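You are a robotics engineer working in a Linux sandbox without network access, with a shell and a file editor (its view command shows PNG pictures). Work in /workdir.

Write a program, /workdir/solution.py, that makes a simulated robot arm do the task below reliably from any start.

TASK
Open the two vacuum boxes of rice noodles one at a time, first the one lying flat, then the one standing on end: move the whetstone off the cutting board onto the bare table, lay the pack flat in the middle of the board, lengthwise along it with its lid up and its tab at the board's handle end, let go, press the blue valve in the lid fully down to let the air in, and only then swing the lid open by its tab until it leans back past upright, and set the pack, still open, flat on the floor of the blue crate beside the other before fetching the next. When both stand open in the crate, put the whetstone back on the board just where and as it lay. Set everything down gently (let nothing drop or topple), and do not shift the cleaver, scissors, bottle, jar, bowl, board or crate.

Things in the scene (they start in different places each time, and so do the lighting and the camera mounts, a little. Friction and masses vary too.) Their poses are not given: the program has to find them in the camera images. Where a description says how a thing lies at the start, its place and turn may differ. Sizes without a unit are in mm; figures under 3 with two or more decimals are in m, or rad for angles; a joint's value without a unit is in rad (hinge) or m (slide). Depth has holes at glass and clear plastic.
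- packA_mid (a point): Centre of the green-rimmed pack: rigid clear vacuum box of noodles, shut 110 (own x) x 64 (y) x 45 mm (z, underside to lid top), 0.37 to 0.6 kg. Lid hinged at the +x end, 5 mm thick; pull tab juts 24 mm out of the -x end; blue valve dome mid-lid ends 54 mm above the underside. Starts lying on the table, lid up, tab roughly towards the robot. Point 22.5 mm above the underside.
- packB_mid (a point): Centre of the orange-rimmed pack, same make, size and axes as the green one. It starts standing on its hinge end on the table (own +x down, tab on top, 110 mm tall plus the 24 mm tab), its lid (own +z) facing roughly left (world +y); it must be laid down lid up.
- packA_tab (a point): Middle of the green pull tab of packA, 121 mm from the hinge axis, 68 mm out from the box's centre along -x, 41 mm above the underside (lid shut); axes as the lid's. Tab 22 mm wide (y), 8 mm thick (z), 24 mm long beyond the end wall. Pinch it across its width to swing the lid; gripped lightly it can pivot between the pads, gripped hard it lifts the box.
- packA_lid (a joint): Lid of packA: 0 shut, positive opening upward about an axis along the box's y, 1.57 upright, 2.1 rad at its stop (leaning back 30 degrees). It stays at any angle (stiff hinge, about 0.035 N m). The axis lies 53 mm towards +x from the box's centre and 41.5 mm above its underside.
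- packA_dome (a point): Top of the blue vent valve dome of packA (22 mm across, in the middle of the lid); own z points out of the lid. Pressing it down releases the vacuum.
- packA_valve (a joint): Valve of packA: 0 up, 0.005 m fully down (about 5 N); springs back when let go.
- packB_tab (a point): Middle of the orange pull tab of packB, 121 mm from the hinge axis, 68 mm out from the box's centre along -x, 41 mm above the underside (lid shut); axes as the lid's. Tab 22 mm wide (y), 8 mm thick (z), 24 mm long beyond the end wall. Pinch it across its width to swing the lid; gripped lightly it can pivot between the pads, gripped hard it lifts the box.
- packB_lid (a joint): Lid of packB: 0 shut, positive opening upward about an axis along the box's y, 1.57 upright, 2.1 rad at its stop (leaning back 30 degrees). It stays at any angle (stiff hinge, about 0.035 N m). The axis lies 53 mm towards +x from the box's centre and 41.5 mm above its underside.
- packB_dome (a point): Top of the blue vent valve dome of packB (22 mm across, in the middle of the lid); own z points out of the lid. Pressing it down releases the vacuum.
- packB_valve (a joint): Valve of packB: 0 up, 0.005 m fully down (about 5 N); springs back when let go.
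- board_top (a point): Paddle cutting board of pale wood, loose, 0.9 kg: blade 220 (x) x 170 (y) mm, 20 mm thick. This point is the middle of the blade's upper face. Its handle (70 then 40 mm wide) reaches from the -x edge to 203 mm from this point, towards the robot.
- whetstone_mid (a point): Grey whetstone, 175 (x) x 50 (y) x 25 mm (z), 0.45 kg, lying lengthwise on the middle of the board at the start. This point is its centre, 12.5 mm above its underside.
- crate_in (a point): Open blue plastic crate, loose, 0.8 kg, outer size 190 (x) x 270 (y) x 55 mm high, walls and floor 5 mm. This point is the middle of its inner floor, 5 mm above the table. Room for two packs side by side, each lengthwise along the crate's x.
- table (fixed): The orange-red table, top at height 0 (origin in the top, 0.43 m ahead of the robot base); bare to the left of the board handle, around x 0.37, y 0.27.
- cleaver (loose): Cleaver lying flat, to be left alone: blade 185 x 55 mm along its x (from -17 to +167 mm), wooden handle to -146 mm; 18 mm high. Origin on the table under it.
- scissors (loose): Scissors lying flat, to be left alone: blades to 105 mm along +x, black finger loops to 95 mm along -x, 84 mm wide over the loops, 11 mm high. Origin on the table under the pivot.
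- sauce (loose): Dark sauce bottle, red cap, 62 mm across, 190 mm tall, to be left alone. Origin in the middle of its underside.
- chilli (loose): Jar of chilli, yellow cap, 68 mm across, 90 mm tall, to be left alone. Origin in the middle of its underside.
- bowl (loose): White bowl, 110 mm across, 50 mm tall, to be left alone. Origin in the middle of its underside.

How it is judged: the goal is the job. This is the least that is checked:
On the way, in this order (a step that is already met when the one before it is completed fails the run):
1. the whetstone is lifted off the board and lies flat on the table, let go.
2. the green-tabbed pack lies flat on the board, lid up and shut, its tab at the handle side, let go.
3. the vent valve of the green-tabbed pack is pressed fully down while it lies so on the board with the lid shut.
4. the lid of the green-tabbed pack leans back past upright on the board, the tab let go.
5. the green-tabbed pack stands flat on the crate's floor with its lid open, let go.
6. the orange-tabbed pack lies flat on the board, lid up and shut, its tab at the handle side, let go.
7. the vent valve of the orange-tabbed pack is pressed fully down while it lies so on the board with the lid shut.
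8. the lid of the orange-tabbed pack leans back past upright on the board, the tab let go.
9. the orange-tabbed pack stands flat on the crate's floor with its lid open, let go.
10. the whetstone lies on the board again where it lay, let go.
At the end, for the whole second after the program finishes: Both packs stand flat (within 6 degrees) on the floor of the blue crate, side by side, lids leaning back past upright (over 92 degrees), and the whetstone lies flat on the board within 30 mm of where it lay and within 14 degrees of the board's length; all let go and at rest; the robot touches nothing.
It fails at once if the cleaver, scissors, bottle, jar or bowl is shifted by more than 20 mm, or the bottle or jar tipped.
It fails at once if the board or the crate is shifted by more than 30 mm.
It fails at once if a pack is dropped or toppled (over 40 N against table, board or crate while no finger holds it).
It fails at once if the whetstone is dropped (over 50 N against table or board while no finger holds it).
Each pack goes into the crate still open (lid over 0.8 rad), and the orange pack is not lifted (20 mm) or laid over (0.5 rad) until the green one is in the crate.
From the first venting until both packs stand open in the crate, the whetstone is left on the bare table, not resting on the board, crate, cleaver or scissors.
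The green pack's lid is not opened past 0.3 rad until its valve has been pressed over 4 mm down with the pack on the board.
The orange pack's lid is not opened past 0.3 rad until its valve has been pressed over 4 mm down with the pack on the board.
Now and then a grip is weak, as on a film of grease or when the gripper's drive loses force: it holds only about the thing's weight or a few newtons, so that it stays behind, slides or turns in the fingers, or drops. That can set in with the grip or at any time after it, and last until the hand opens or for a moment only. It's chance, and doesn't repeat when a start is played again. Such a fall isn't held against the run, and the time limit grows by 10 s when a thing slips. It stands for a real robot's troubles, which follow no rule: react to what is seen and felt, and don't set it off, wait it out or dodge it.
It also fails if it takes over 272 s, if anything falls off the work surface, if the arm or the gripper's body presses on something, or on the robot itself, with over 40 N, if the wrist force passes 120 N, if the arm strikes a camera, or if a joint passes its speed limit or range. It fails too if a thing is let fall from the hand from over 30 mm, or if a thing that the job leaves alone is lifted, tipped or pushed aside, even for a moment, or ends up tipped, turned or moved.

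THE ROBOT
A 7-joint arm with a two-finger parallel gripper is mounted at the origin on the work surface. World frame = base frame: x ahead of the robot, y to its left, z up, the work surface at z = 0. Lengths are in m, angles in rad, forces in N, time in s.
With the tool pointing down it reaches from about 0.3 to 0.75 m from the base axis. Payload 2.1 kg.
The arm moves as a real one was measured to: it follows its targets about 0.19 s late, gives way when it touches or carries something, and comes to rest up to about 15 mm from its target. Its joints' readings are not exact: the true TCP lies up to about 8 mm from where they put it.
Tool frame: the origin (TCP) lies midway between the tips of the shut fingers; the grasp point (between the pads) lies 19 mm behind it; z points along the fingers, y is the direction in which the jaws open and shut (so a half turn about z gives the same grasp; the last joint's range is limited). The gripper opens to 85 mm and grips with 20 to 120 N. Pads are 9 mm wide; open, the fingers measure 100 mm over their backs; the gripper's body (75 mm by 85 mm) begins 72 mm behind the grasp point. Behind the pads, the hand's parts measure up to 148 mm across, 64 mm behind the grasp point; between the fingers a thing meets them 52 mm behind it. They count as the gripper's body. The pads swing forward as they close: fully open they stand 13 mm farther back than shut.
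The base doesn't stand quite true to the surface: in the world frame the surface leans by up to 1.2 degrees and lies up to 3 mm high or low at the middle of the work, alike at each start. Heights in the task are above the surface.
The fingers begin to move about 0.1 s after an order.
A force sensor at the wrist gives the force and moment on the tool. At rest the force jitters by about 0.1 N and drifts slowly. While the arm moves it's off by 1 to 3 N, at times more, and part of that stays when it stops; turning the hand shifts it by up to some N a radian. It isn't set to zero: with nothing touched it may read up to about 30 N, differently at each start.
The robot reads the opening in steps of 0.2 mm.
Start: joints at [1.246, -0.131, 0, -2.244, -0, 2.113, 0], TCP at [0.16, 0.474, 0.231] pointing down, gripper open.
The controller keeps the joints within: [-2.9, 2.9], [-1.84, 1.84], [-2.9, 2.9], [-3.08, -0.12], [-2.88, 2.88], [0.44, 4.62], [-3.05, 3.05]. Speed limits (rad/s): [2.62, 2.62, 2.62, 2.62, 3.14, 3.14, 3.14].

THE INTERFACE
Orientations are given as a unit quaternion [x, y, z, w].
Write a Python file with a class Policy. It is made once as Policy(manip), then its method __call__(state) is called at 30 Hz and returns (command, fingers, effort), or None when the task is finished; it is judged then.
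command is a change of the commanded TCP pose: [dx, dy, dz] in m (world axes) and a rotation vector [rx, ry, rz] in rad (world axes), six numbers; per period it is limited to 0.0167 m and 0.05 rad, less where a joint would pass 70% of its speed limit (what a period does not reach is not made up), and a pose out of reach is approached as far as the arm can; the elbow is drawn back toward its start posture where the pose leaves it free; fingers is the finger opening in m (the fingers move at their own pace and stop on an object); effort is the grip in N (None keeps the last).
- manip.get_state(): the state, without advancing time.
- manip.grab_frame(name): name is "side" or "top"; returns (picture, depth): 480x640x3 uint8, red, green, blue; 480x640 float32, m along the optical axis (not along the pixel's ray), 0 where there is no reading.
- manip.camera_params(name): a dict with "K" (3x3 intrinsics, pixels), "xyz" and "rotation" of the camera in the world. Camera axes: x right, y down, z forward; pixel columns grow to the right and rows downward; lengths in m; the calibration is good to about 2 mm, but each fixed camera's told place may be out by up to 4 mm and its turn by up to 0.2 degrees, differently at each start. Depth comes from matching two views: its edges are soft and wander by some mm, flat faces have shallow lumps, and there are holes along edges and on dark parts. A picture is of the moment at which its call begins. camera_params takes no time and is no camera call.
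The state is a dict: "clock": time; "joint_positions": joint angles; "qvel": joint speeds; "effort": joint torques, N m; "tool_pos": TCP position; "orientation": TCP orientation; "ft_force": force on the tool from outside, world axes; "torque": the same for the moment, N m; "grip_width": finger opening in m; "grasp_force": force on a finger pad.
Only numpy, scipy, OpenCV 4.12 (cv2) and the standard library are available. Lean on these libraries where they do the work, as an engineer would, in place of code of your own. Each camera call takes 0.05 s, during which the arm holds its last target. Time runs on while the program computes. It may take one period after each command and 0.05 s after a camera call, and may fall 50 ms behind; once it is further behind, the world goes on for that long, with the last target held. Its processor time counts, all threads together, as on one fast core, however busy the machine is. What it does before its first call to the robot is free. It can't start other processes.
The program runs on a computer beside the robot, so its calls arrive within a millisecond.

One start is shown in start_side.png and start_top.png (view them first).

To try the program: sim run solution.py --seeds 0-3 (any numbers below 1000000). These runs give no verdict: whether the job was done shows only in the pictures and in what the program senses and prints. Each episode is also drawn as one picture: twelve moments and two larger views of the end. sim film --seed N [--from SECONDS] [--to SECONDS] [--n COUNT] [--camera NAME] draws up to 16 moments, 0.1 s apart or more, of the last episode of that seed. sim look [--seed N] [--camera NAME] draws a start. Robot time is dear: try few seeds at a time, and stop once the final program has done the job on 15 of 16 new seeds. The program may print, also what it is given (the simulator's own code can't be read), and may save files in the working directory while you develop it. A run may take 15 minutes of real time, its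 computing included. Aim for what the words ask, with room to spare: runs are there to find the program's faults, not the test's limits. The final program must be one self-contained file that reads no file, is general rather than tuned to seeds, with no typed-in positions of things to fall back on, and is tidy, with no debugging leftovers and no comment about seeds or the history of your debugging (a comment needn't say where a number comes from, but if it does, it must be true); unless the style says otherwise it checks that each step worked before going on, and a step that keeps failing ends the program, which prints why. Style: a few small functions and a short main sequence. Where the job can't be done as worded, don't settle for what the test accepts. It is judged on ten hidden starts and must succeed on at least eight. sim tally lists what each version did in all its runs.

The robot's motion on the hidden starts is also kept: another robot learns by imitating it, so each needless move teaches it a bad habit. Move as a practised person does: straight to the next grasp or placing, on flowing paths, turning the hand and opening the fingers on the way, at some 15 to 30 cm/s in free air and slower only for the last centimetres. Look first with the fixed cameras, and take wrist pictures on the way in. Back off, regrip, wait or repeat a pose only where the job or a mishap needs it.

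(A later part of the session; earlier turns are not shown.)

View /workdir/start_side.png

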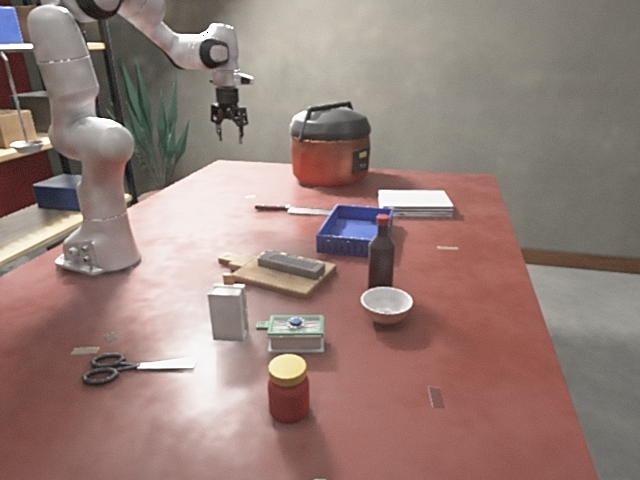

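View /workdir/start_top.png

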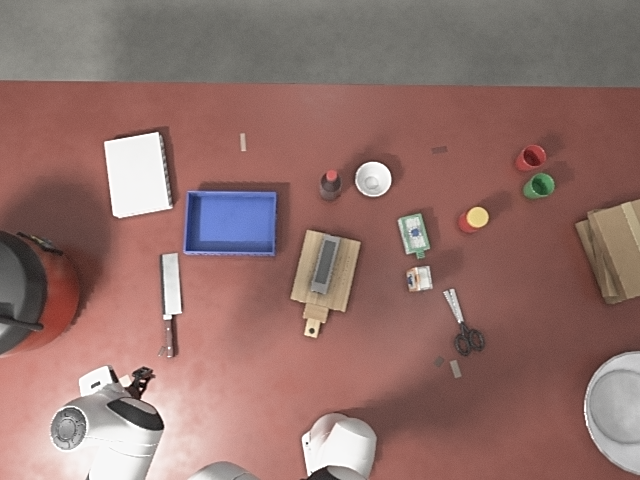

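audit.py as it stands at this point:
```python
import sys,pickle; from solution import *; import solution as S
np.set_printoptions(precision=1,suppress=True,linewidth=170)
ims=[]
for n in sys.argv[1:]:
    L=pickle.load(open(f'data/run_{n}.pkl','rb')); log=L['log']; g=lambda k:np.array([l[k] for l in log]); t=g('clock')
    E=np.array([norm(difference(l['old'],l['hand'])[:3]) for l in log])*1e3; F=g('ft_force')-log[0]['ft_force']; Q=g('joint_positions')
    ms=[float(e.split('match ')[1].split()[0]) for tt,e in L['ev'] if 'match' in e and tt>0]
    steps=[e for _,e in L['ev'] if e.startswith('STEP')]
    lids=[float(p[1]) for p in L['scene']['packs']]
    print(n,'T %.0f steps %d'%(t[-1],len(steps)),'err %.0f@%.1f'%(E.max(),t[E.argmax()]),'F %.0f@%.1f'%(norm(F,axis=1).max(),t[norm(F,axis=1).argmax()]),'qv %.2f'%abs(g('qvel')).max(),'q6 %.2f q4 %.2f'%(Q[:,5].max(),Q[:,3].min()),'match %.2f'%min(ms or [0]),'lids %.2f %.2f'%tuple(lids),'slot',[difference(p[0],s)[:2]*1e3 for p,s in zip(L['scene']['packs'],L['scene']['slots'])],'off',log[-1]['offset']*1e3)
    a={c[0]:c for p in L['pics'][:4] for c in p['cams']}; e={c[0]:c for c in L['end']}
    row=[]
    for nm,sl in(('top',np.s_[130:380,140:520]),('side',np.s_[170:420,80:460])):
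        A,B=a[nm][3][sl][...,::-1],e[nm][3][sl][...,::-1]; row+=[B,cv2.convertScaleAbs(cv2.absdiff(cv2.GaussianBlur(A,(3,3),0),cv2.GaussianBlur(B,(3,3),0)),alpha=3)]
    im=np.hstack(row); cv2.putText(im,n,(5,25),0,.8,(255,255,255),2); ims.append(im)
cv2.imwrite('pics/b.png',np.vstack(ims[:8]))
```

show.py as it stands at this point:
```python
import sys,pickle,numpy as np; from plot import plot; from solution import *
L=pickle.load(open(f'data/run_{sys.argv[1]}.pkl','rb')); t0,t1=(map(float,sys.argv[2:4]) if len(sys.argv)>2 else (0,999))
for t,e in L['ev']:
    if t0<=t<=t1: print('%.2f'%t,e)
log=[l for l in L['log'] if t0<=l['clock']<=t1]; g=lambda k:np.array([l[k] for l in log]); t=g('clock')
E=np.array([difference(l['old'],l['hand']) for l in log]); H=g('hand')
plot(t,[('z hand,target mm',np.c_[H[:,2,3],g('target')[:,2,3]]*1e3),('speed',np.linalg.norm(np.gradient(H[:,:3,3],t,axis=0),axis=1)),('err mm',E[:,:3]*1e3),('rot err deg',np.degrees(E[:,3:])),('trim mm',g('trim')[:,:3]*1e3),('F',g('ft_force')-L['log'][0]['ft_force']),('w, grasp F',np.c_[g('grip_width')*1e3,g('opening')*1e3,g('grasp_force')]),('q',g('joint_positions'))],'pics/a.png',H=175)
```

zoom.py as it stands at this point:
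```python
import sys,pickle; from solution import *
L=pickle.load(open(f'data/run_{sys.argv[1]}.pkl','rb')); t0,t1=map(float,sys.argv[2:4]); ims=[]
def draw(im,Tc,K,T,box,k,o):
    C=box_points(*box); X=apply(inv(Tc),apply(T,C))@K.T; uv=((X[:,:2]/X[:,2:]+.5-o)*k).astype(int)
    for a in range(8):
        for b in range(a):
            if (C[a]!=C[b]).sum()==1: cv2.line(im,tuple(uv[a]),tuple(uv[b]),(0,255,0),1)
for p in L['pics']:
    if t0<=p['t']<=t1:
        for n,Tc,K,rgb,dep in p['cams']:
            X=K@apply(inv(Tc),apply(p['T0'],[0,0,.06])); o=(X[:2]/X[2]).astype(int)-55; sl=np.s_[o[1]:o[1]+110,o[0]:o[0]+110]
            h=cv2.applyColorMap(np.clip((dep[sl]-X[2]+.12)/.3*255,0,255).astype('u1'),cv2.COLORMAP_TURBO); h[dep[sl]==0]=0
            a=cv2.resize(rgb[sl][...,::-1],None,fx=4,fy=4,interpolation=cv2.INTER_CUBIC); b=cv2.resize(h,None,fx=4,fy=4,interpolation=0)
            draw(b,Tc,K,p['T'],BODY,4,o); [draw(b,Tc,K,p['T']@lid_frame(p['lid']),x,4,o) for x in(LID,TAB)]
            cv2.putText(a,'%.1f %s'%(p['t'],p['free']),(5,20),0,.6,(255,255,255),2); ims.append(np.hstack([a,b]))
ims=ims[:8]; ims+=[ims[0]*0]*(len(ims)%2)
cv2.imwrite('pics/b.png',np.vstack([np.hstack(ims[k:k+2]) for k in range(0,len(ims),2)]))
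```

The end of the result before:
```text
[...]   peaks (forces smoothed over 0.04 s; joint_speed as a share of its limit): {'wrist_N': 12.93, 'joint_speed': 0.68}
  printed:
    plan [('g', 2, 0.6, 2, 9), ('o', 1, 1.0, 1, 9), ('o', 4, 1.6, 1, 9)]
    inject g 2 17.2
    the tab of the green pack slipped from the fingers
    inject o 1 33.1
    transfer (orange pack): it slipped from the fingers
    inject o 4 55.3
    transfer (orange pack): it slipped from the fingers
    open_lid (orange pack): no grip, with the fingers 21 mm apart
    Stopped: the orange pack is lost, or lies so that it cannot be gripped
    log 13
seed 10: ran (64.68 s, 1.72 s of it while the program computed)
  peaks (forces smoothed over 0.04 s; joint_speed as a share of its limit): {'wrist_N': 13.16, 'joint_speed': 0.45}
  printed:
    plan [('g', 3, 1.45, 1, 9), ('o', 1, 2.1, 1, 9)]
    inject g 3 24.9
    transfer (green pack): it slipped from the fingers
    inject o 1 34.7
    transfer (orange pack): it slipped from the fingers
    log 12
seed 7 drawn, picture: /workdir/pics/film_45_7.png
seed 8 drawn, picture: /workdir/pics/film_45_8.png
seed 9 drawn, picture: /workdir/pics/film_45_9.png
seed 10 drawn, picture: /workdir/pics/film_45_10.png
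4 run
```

```bash
cd /workdir; python3 audit.py 12 13 14 15; cp pics/b.png pics/c.png; python3 show.py 13 55 70 | grep -v " hand "| cut -c1-170; python3 show.py 14 45 60 | cut -c1-170 | head -14; python3 zoom.py 13 57 59.5
```

View /workdir/pics/c.png

View /workdir/pics/a.png

View /workdir/pics/b.png

```text
12 T 63 steps 13 err 20@25.3 F 27@6.9 qv 1.18 q6 2.78 q4 -2.81 match 0.13 lids 1.95 1.93 slot [array([ -20.8, -121.9]), array([ 2.7, -1.3])] off [-5.1  5.  -3.3]
13 T 66 steps 12 err 35@39.1 F 23@4.0 qv 1.78 q6 2.83 q4 -2.77 match -0.72 lids 2.01 0.71 slot [array([ 3. , -2.3]), array([-9.4, 70.2])] off [-6.   5.5 -3.5]
14 T 78 steps 17 err 20@29.9 F 32@52.4 qv 1.08 q6 2.93 q4 -2.81 match 0.03 lids 2.10 1.91 slot [array([ 1.1, -3.4]), array([ 0.4, -0.9])] off [-6.2  1.1 -1.5]
15 T 81 steps 16 err 20@33.6 F 31@70.8 qv 1.10 q6 2.91 q4 -2.84 match 0.33 lids 2.10 1.92 slot [array([ 0.4, -2.8]), array([ 1. , -2.4])] off [-3.  -2.3 -2.6]
55.33 INJECT o 4
58.84   fit orange pack ['top', 'side'] x y yaw lid [ 540.3  295.9    0.  -109.4   -0.     0. ] d [-130.4  -15.7    0.    10.6    0.     0. ] lid 1.45 match 0.35 cpu 0.06
58.84   fit orange pack ['top', 'side'] x y yaw lid [677.2  96.4   0.  -77.   -0.    0. ] d [  8.1  14.6   0.  -17.    0.    0. ] lid 1.18 match -0.71 cpu 0.064
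58.84   fit orange pack ['top', 'side'] x y yaw lid [560.4 335.8   0.   -1.4  -0.    0. ] d [-102.5  254.2    0.    43.6    0.     0. ] lid 0.71 match 0.66 cpu 0.108
58.84   fit orange pack ['top', 'side'] x y yaw lid [643.5 305.1   0.  -86.6  -0.    0. ] d [-27.1 -18.6   0.   18.4   0.    0. ] lid 1.72 match -0.39 cpu 0.056
58.84   fit orange pack ['top', 'side'] x y yaw lid [612.6 295.5   5.   15.5  -0.    0. ] d [-48.4   4.8   0.  -59.5   0.    0. ] lid 1.30 match -0.31 cpu 0.068
58.84   fit orange pack ['top', 'side'] x y yaw lid [677.5  93.7   0.  -77.6  -0.    0. ] d [-4.   8.6  0.  -2.6  0.   0. ] lid 1.14 match -0.72 cpu 0.056
58.84   fit orange pack ['top', 'side'] x y z yaw pitch roll [566.3 348.  -24.5   8.6  -1.9   1.6] d [  5.9  12.2 -24.5  10.   -1.9   1.6] lid 1.91 match 0.32 cpu 0.060
58.84   fit orange pack ['top', 'side'] x y z yaw pitch roll [ 650.9  305.1  -43.8 -108.7   10.4   -0.9] d [-19.8  -6.5 -43.8  11.3  10.4  -0.9] lid 1.91 match 0.29 cpu 0
58.84   fit orange pack ['top', 'side'] x y z yaw pitch roll [698.8  84.4  16.9 -63.1 -44.6  14.3] d [ 29.7   2.6  16.9  -3.1 -44.6  14.3] lid 1.91 match -0.67 cpu 0.084
58.84   fit orange pack ['top', 'side'] x y z yaw pitch roll [701.   78.7  -6.9 -37.3 -43.   15. ] d [ 38.1  -2.9  -6.9   7.7 -43.   15. ] lid 1.91 match -0.32 cpu 0.076
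58.84   fit orange pack ['top', 'side'] x y z yaw pitch roll lid [564.8 347.4 -24.5   9.7  -1.1   2.5] d [-1.5 -0.6  0.   1.1  0.8  0.9] lid 1.92 match 0.31 cpu 0.060
58.84 STEP ('open_lid', 'orange pack')
66.22   fit orange pack ['top', 'side'] x y yaw lid [564.4 233.8  60.   40.2  90.    0. ] d [-3.1  2.7  0.  -4.8  0.   0. ] lid 1.66 match 0.20 cpu 0.052
66.22   fit orange pack ['top', 'side'] x y yaw lid [561.8 235.5  60.   40.8  90.    0. ] d [ 4.  -6.2  0.  10.8  0.   0. ] lid 1.65 match 0.21 cpu 0.056
66.22   fit orange pack ['top', 'side'] x y yaw lid [568.1 234.   60.   58.5  90.    0. ] d [ 2.2  0.1  0.  -1.5  0.   0. ] lid 1.96 match 0.23 cpu 0.048
66.22   fit orange pack ['top', 'side'] x y yaw lid [554.6 226.8  60.  119.2  90.    0. ] d [13.3  2.5  0.  -0.8  0.   0. ] lid 2.10 match 0.27 cpu 0.059
66.22   fit orange pack ['top', 'side'] x y yaw lid [576.3 264.8  60.  -88.5  90.    0. ] d [-3.4  4.1  0.   1.5  0.   0. ] lid 0.13 match 0.12 cpu 0.064
66.22   fit orange pack ['top', 'side'] x y yaw lid [554.3 226.5  60.  111.2  90.    0. ] d [2.9 4.2 0.  6.2 0.  0. ] lid 1.95 match 0.27 cpu 0.044
66.22   fit orange pack ['top', 'side'] x y z yaw pitch roll [550.8 238.8  -4.5 118.2  98.4  27.9] d [ -3.5  12.3 -64.5   7.    8.4  27.9] lid 0.71 match 0.31 cpu 0.060
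66.22   fit orange pack ['top', 'side'] x y z yaw pitch roll [586.9 254.7 -78.2  80.9  94.4  44.9] d [  19.4   23.6 -138.2   35.9    4.4   44.9] lid 0.71 match 0.99 cpu 0
66.22   fit orange pack ['top', 'side'] x y z yaw pitch roll [565.7 247.6 -23.3  63.9  98.7  21.7] d [  7.9   5.9 -83.3  33.9   8.7  21.7] lid 0.71 match 0.71 cpu 0.084
66.22   fit orange pack ['top', 'side'] x y z yaw pitch roll [567.2 249.1 -31.9  82.8  83.8  25.2] d [  1.3  15.2 -91.9  22.8  -6.2  25.2] lid 0.71 match 0.82 cpu 0.096
66.22   fit orange pack ['top', 'side'] x y z yaw pitch roll lid [583.  255.7 -78.5  73.8  99.9  48.4] d [-3.9  1.  -0.3 -7.1  5.5  3.5] lid 0.68 match 1.00 cpu 0.072
45.46 INJECT o 1
46.86   hand [-5.6  1.1 -1.7] at [ 0.47  -0.027  0.112]
46.86   fit orange pack ['side'] x z pitch [475.3 -29.5  89.2  -8.2  38.4  -2.9] d [-6.1  0.9 -2.3  0.2  2.8  0. ] lid 0.00 match 0.65 cpu 0.024
49.08 STEP ('press_valve', 'orange pack')
50.17   hand [-5.9  2.8 -1.8] at [ 0.475 -0.015  0.091]
50.17   fit orange pack ['side'] x y yaw [454.8  -8.9  20.  -13.5  -0.    0. ] d [-20.2   4.7   0.    0.9   0.    0. ] lid 0.00 match 0.68 cpu 0.032
51.52 STEP ('transfer', 'orange pack')
52.09   hand [-7.1  1.7 -1.4] at [ 0.453 -0.008  0.085]
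54.67   hand [-5.8 -0.9 -1.3] at [0.257 0.268 0.243]
54.96   fit orange pack ['top', 'side'] x y yaw lid [455.   -8.6  20.  -12.5  -0.    0. ] d [0.2 0.3 0.  2.5 0.  0. ] lid 0.00 match 0.75 cpu 0.064
54.96   fit orange pack ['top', 'side'] x y yaw lid [455.1  -8.6  20.  167.2  -0.    0. ] d [0.3 0.3 0.  2.2 0.  0. ] lid 0.00 match 0.70 cpu 0.068
54.96   fit orange pack ['top', 'side'] x y yaw lid [455.1  -8.5  20.  -13.5  -0.    0. ] d [-2.8  0.4  0.  16.5  0.   0. ] lid 0.00 match 0.74 cpu 0.072
54.96   fit orange pack ['top', 'side'] x y yaw lid [455.1  -8.8  20.  167.   -0.    0. ] d [ 0.3  0.1  0.  17.   0.   0. ] lid 0.00 match 0.70 cpu 0.068
54.96   fit orange pack ['top', 'side'] x y yaw lid [455.1  -8.6  20.  -12.9  -0.    0. ] d [ -2.7  -2.8   0.  -12.9   0.    0. ] lid 0.00 match 0.74 cpu 0.082
```

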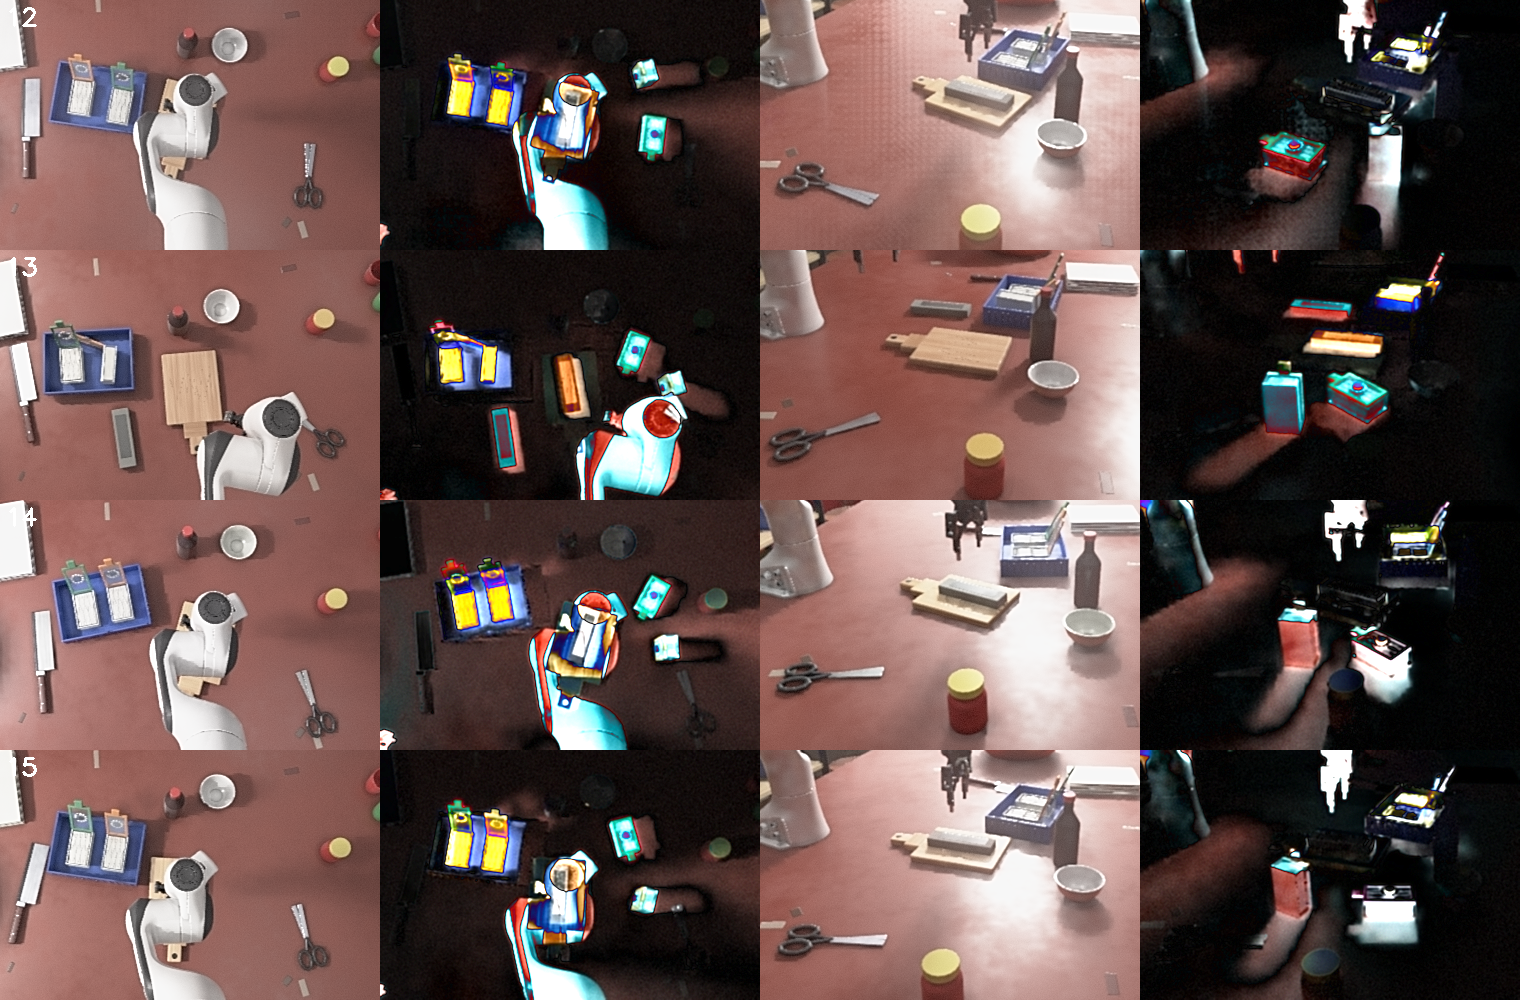

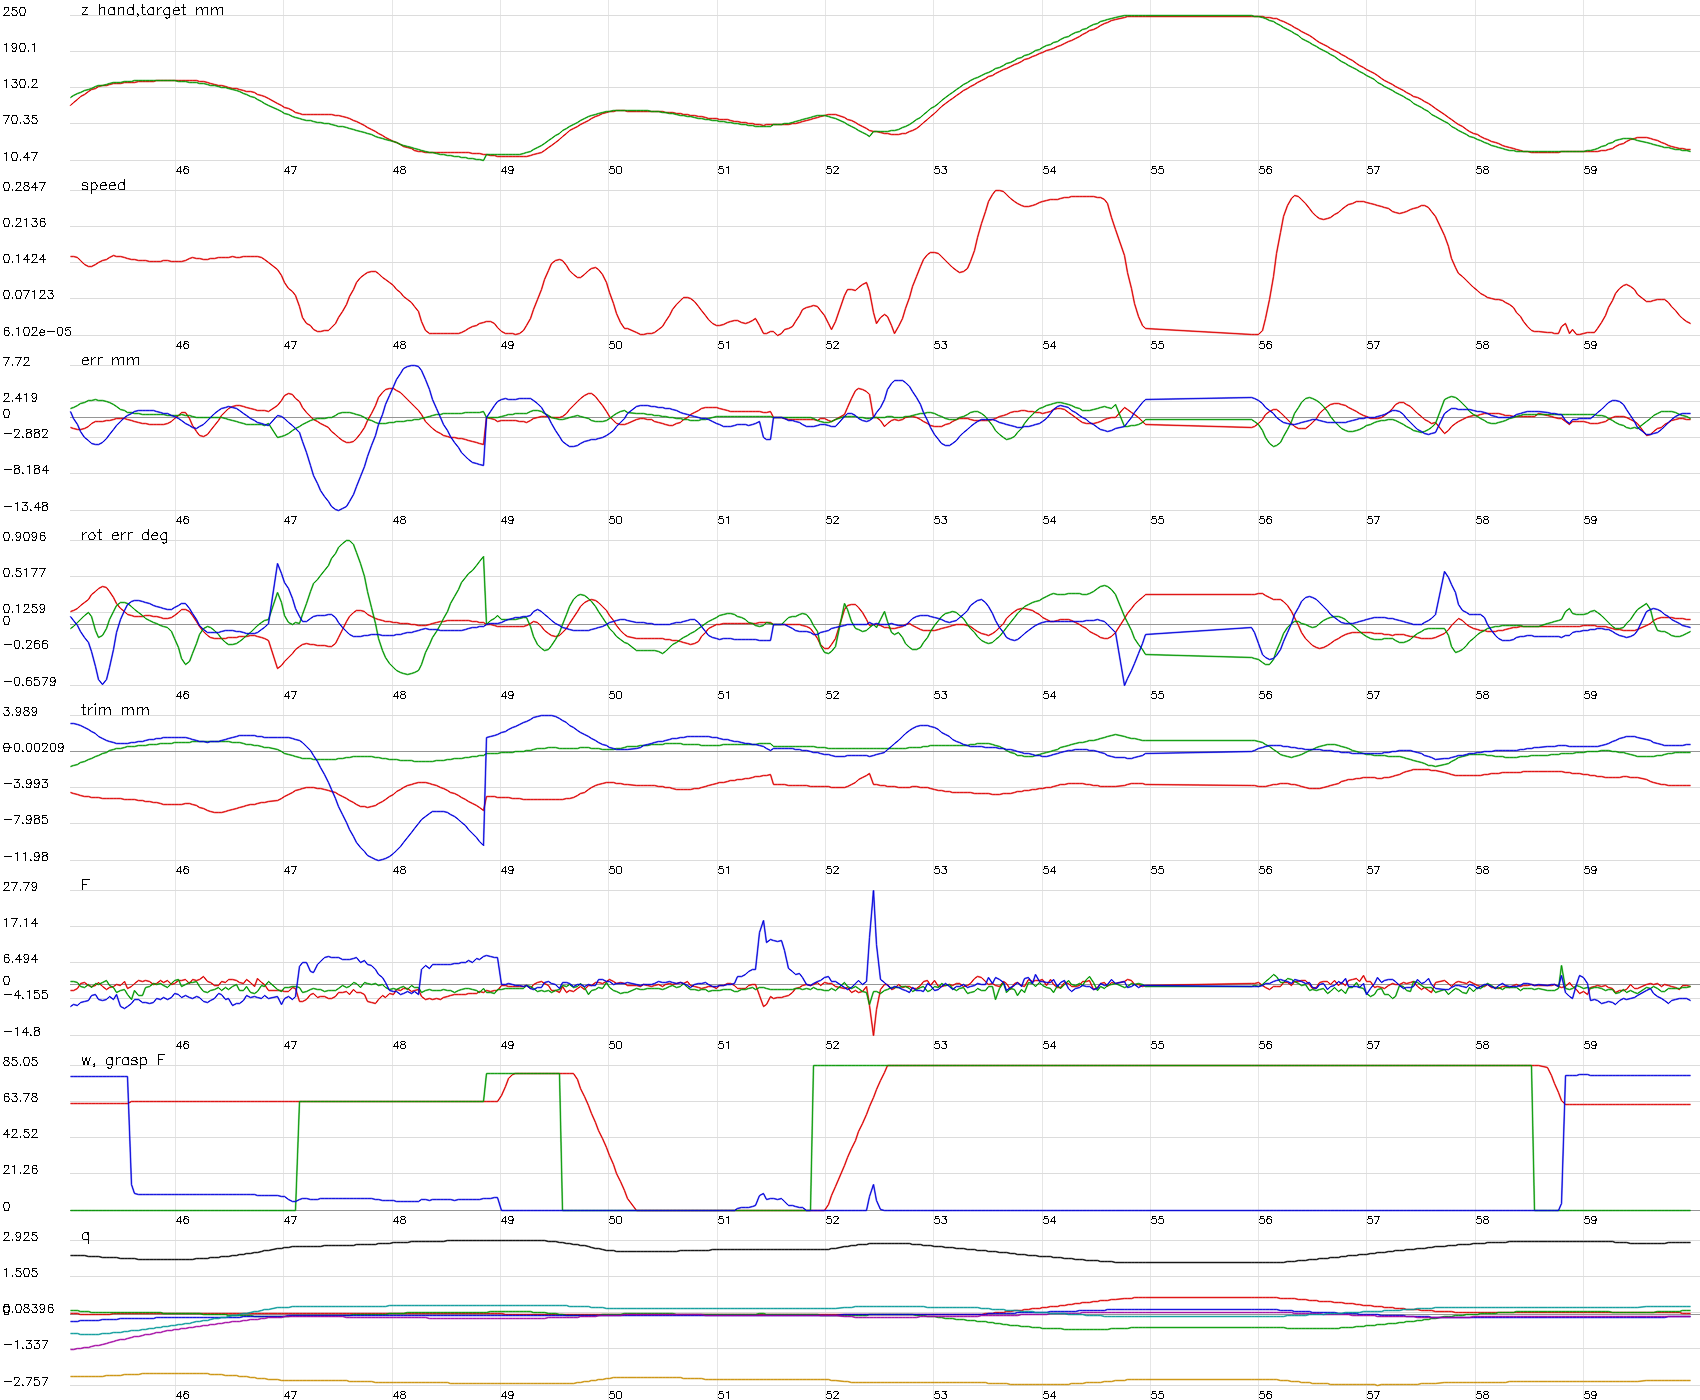

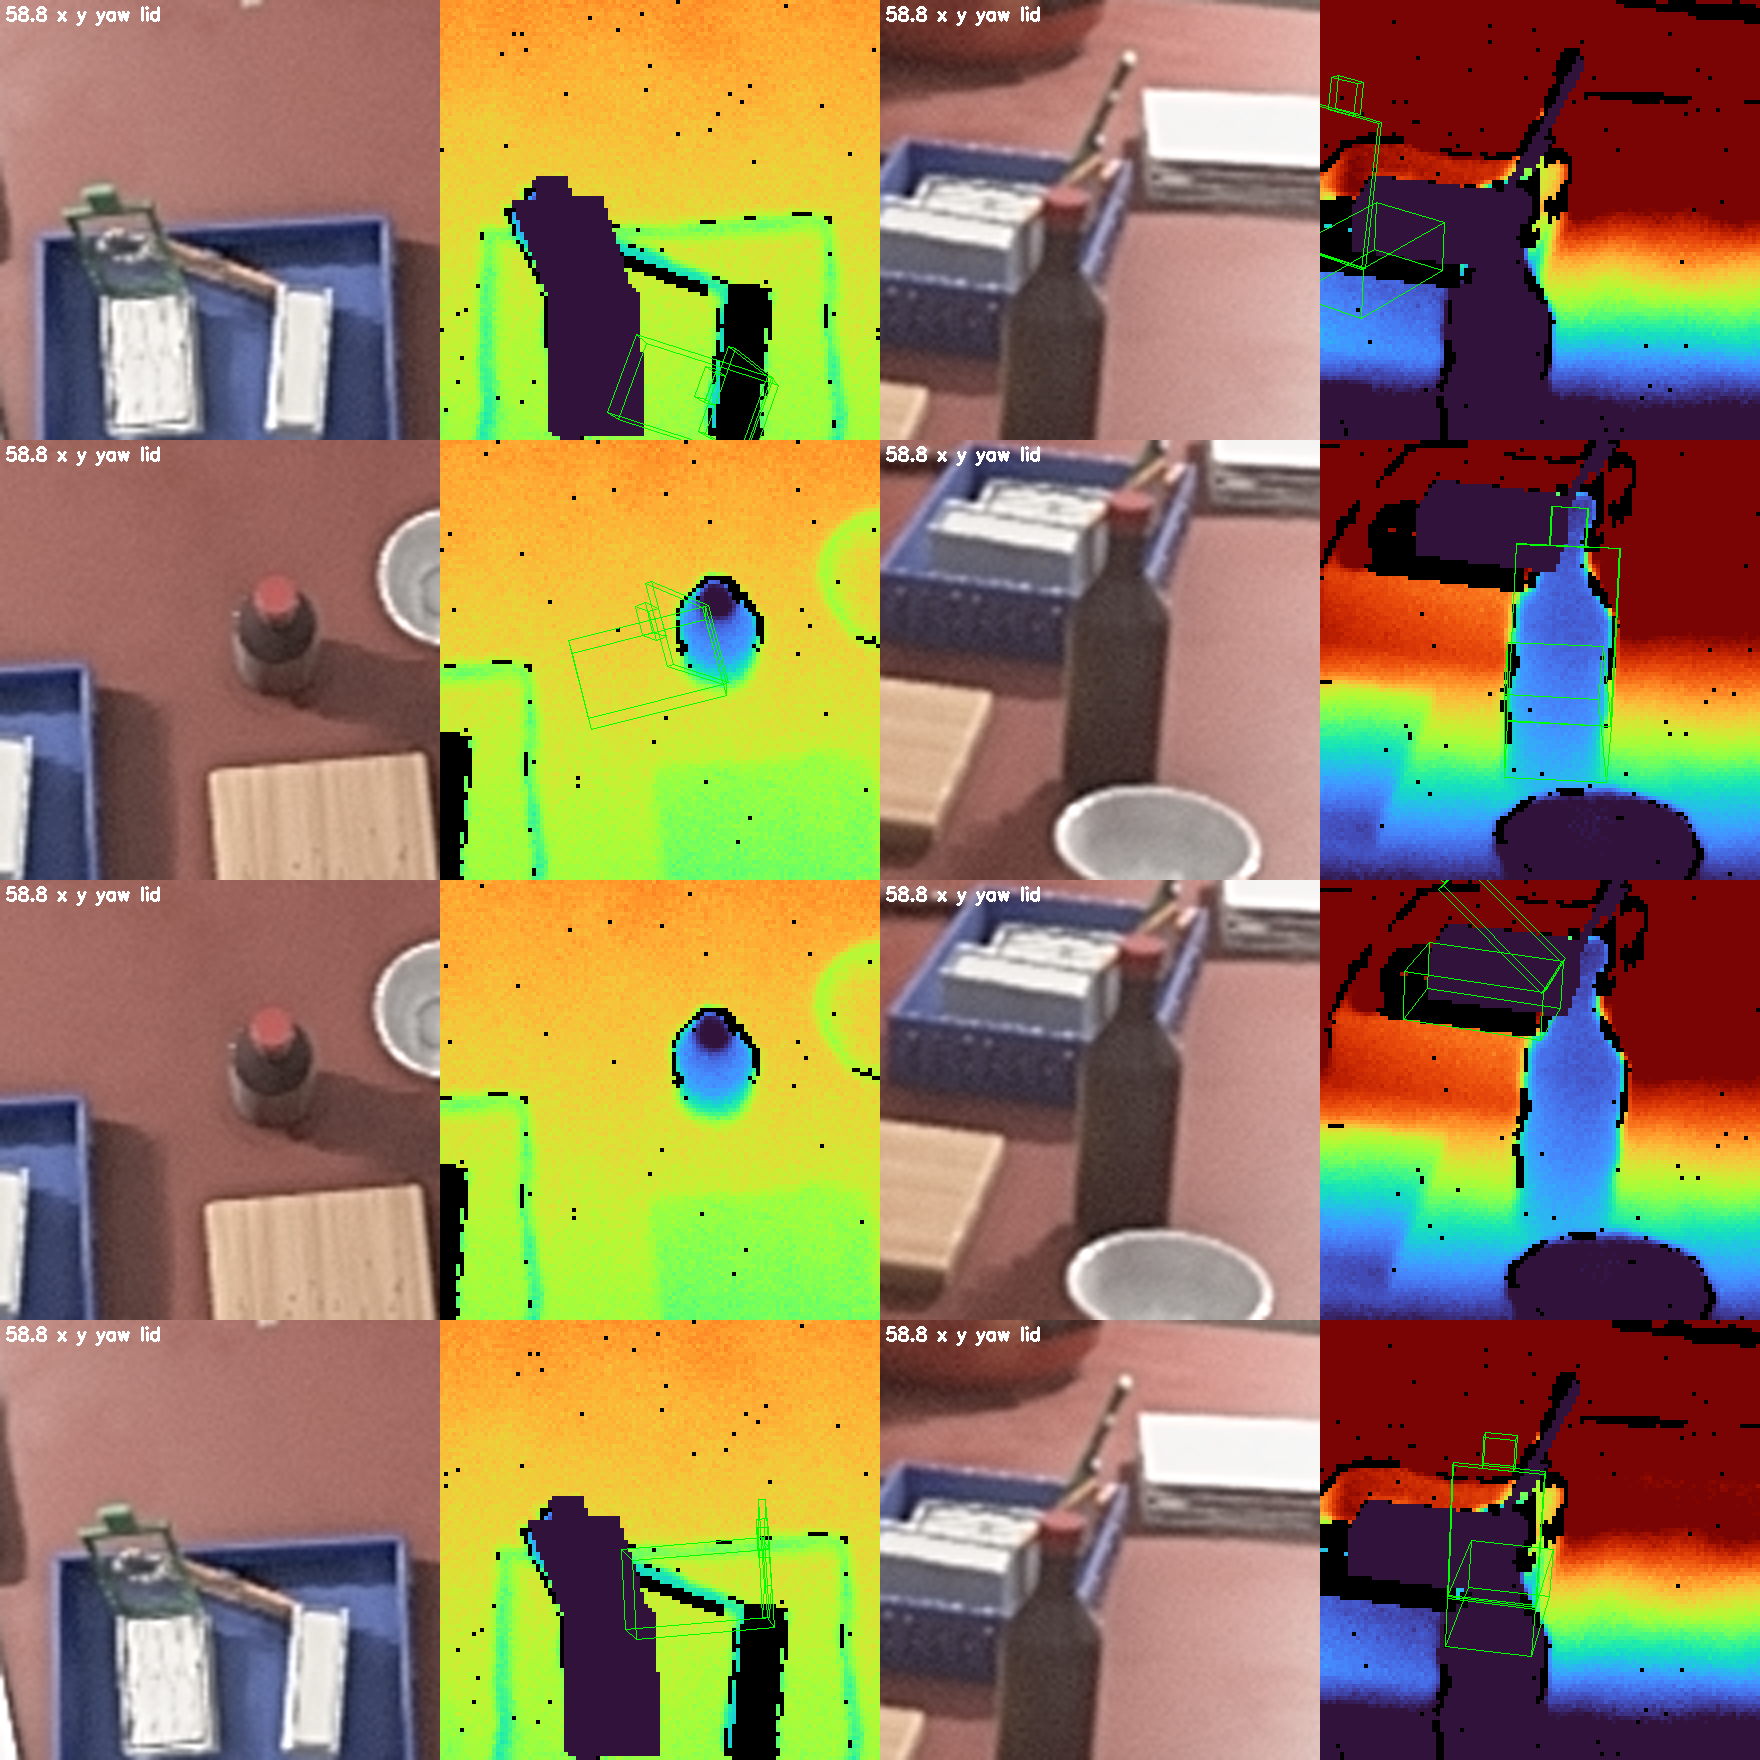

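```bash
cd /workdir; python3 show.py 13 32 46 | grep -v " hand "| cut -c1-150 | tail -8
```

View /workdir/pics/a.png

```text
36.02   fit orange pack ['top', 'side'] x y z yaw pitch roll [ 615.8 -241.5   -0.6  174.1    1.1    1.3] d [-1.8 -0.9 -0.6 -5.9  1.1  1.3] lid 0.00 ma
36.02   fit orange pack ['top', 'side'] x y z yaw pitch roll [ 615.1 -237.6   -1.6   -6.3   -0.     3.6] d [-1.8  2.8 -1.6 -6.3  0.   3.6] lid 0.00 ma
36.02   fit orange pack ['top', 'side'] x y z yaw pitch roll [ 615.7 -238.6   -1.3  173.7    0.8   -2.3] d [-1.9  1.8 -1.3  8.7  0.8 -2.3] lid 0.00 ma
36.02   fit orange pack ['top', 'side'] x y z yaw pitch roll [ 615.7 -240.2   -0.6  173.8    0.8    0.3] d [-0.1  0.3 -0.1  0.1 -0.1 -0.2] lid 0.00 ma
36.02 STEP ('transfer', 'orange pack')
43.31   fit orange pack ['side'] x z pitch [491.3  -9.1  49.4  10.9  -0.1  -0.1] d [-4.2 -0.8  0.7  0.   0.1  0. ] lid 0.00 match 0.64 cpu 0.016
44.42 STEP ('press_valve', 'orange pack')
45.36   fit orange pack ['side'] x y yaw [486.3   3.4  20.    4.3  -0.    0. ] d [-4.4 -0.4  0.   1.   0.   0. ] lid 0.00 match 0.71 cpu 0.016
```

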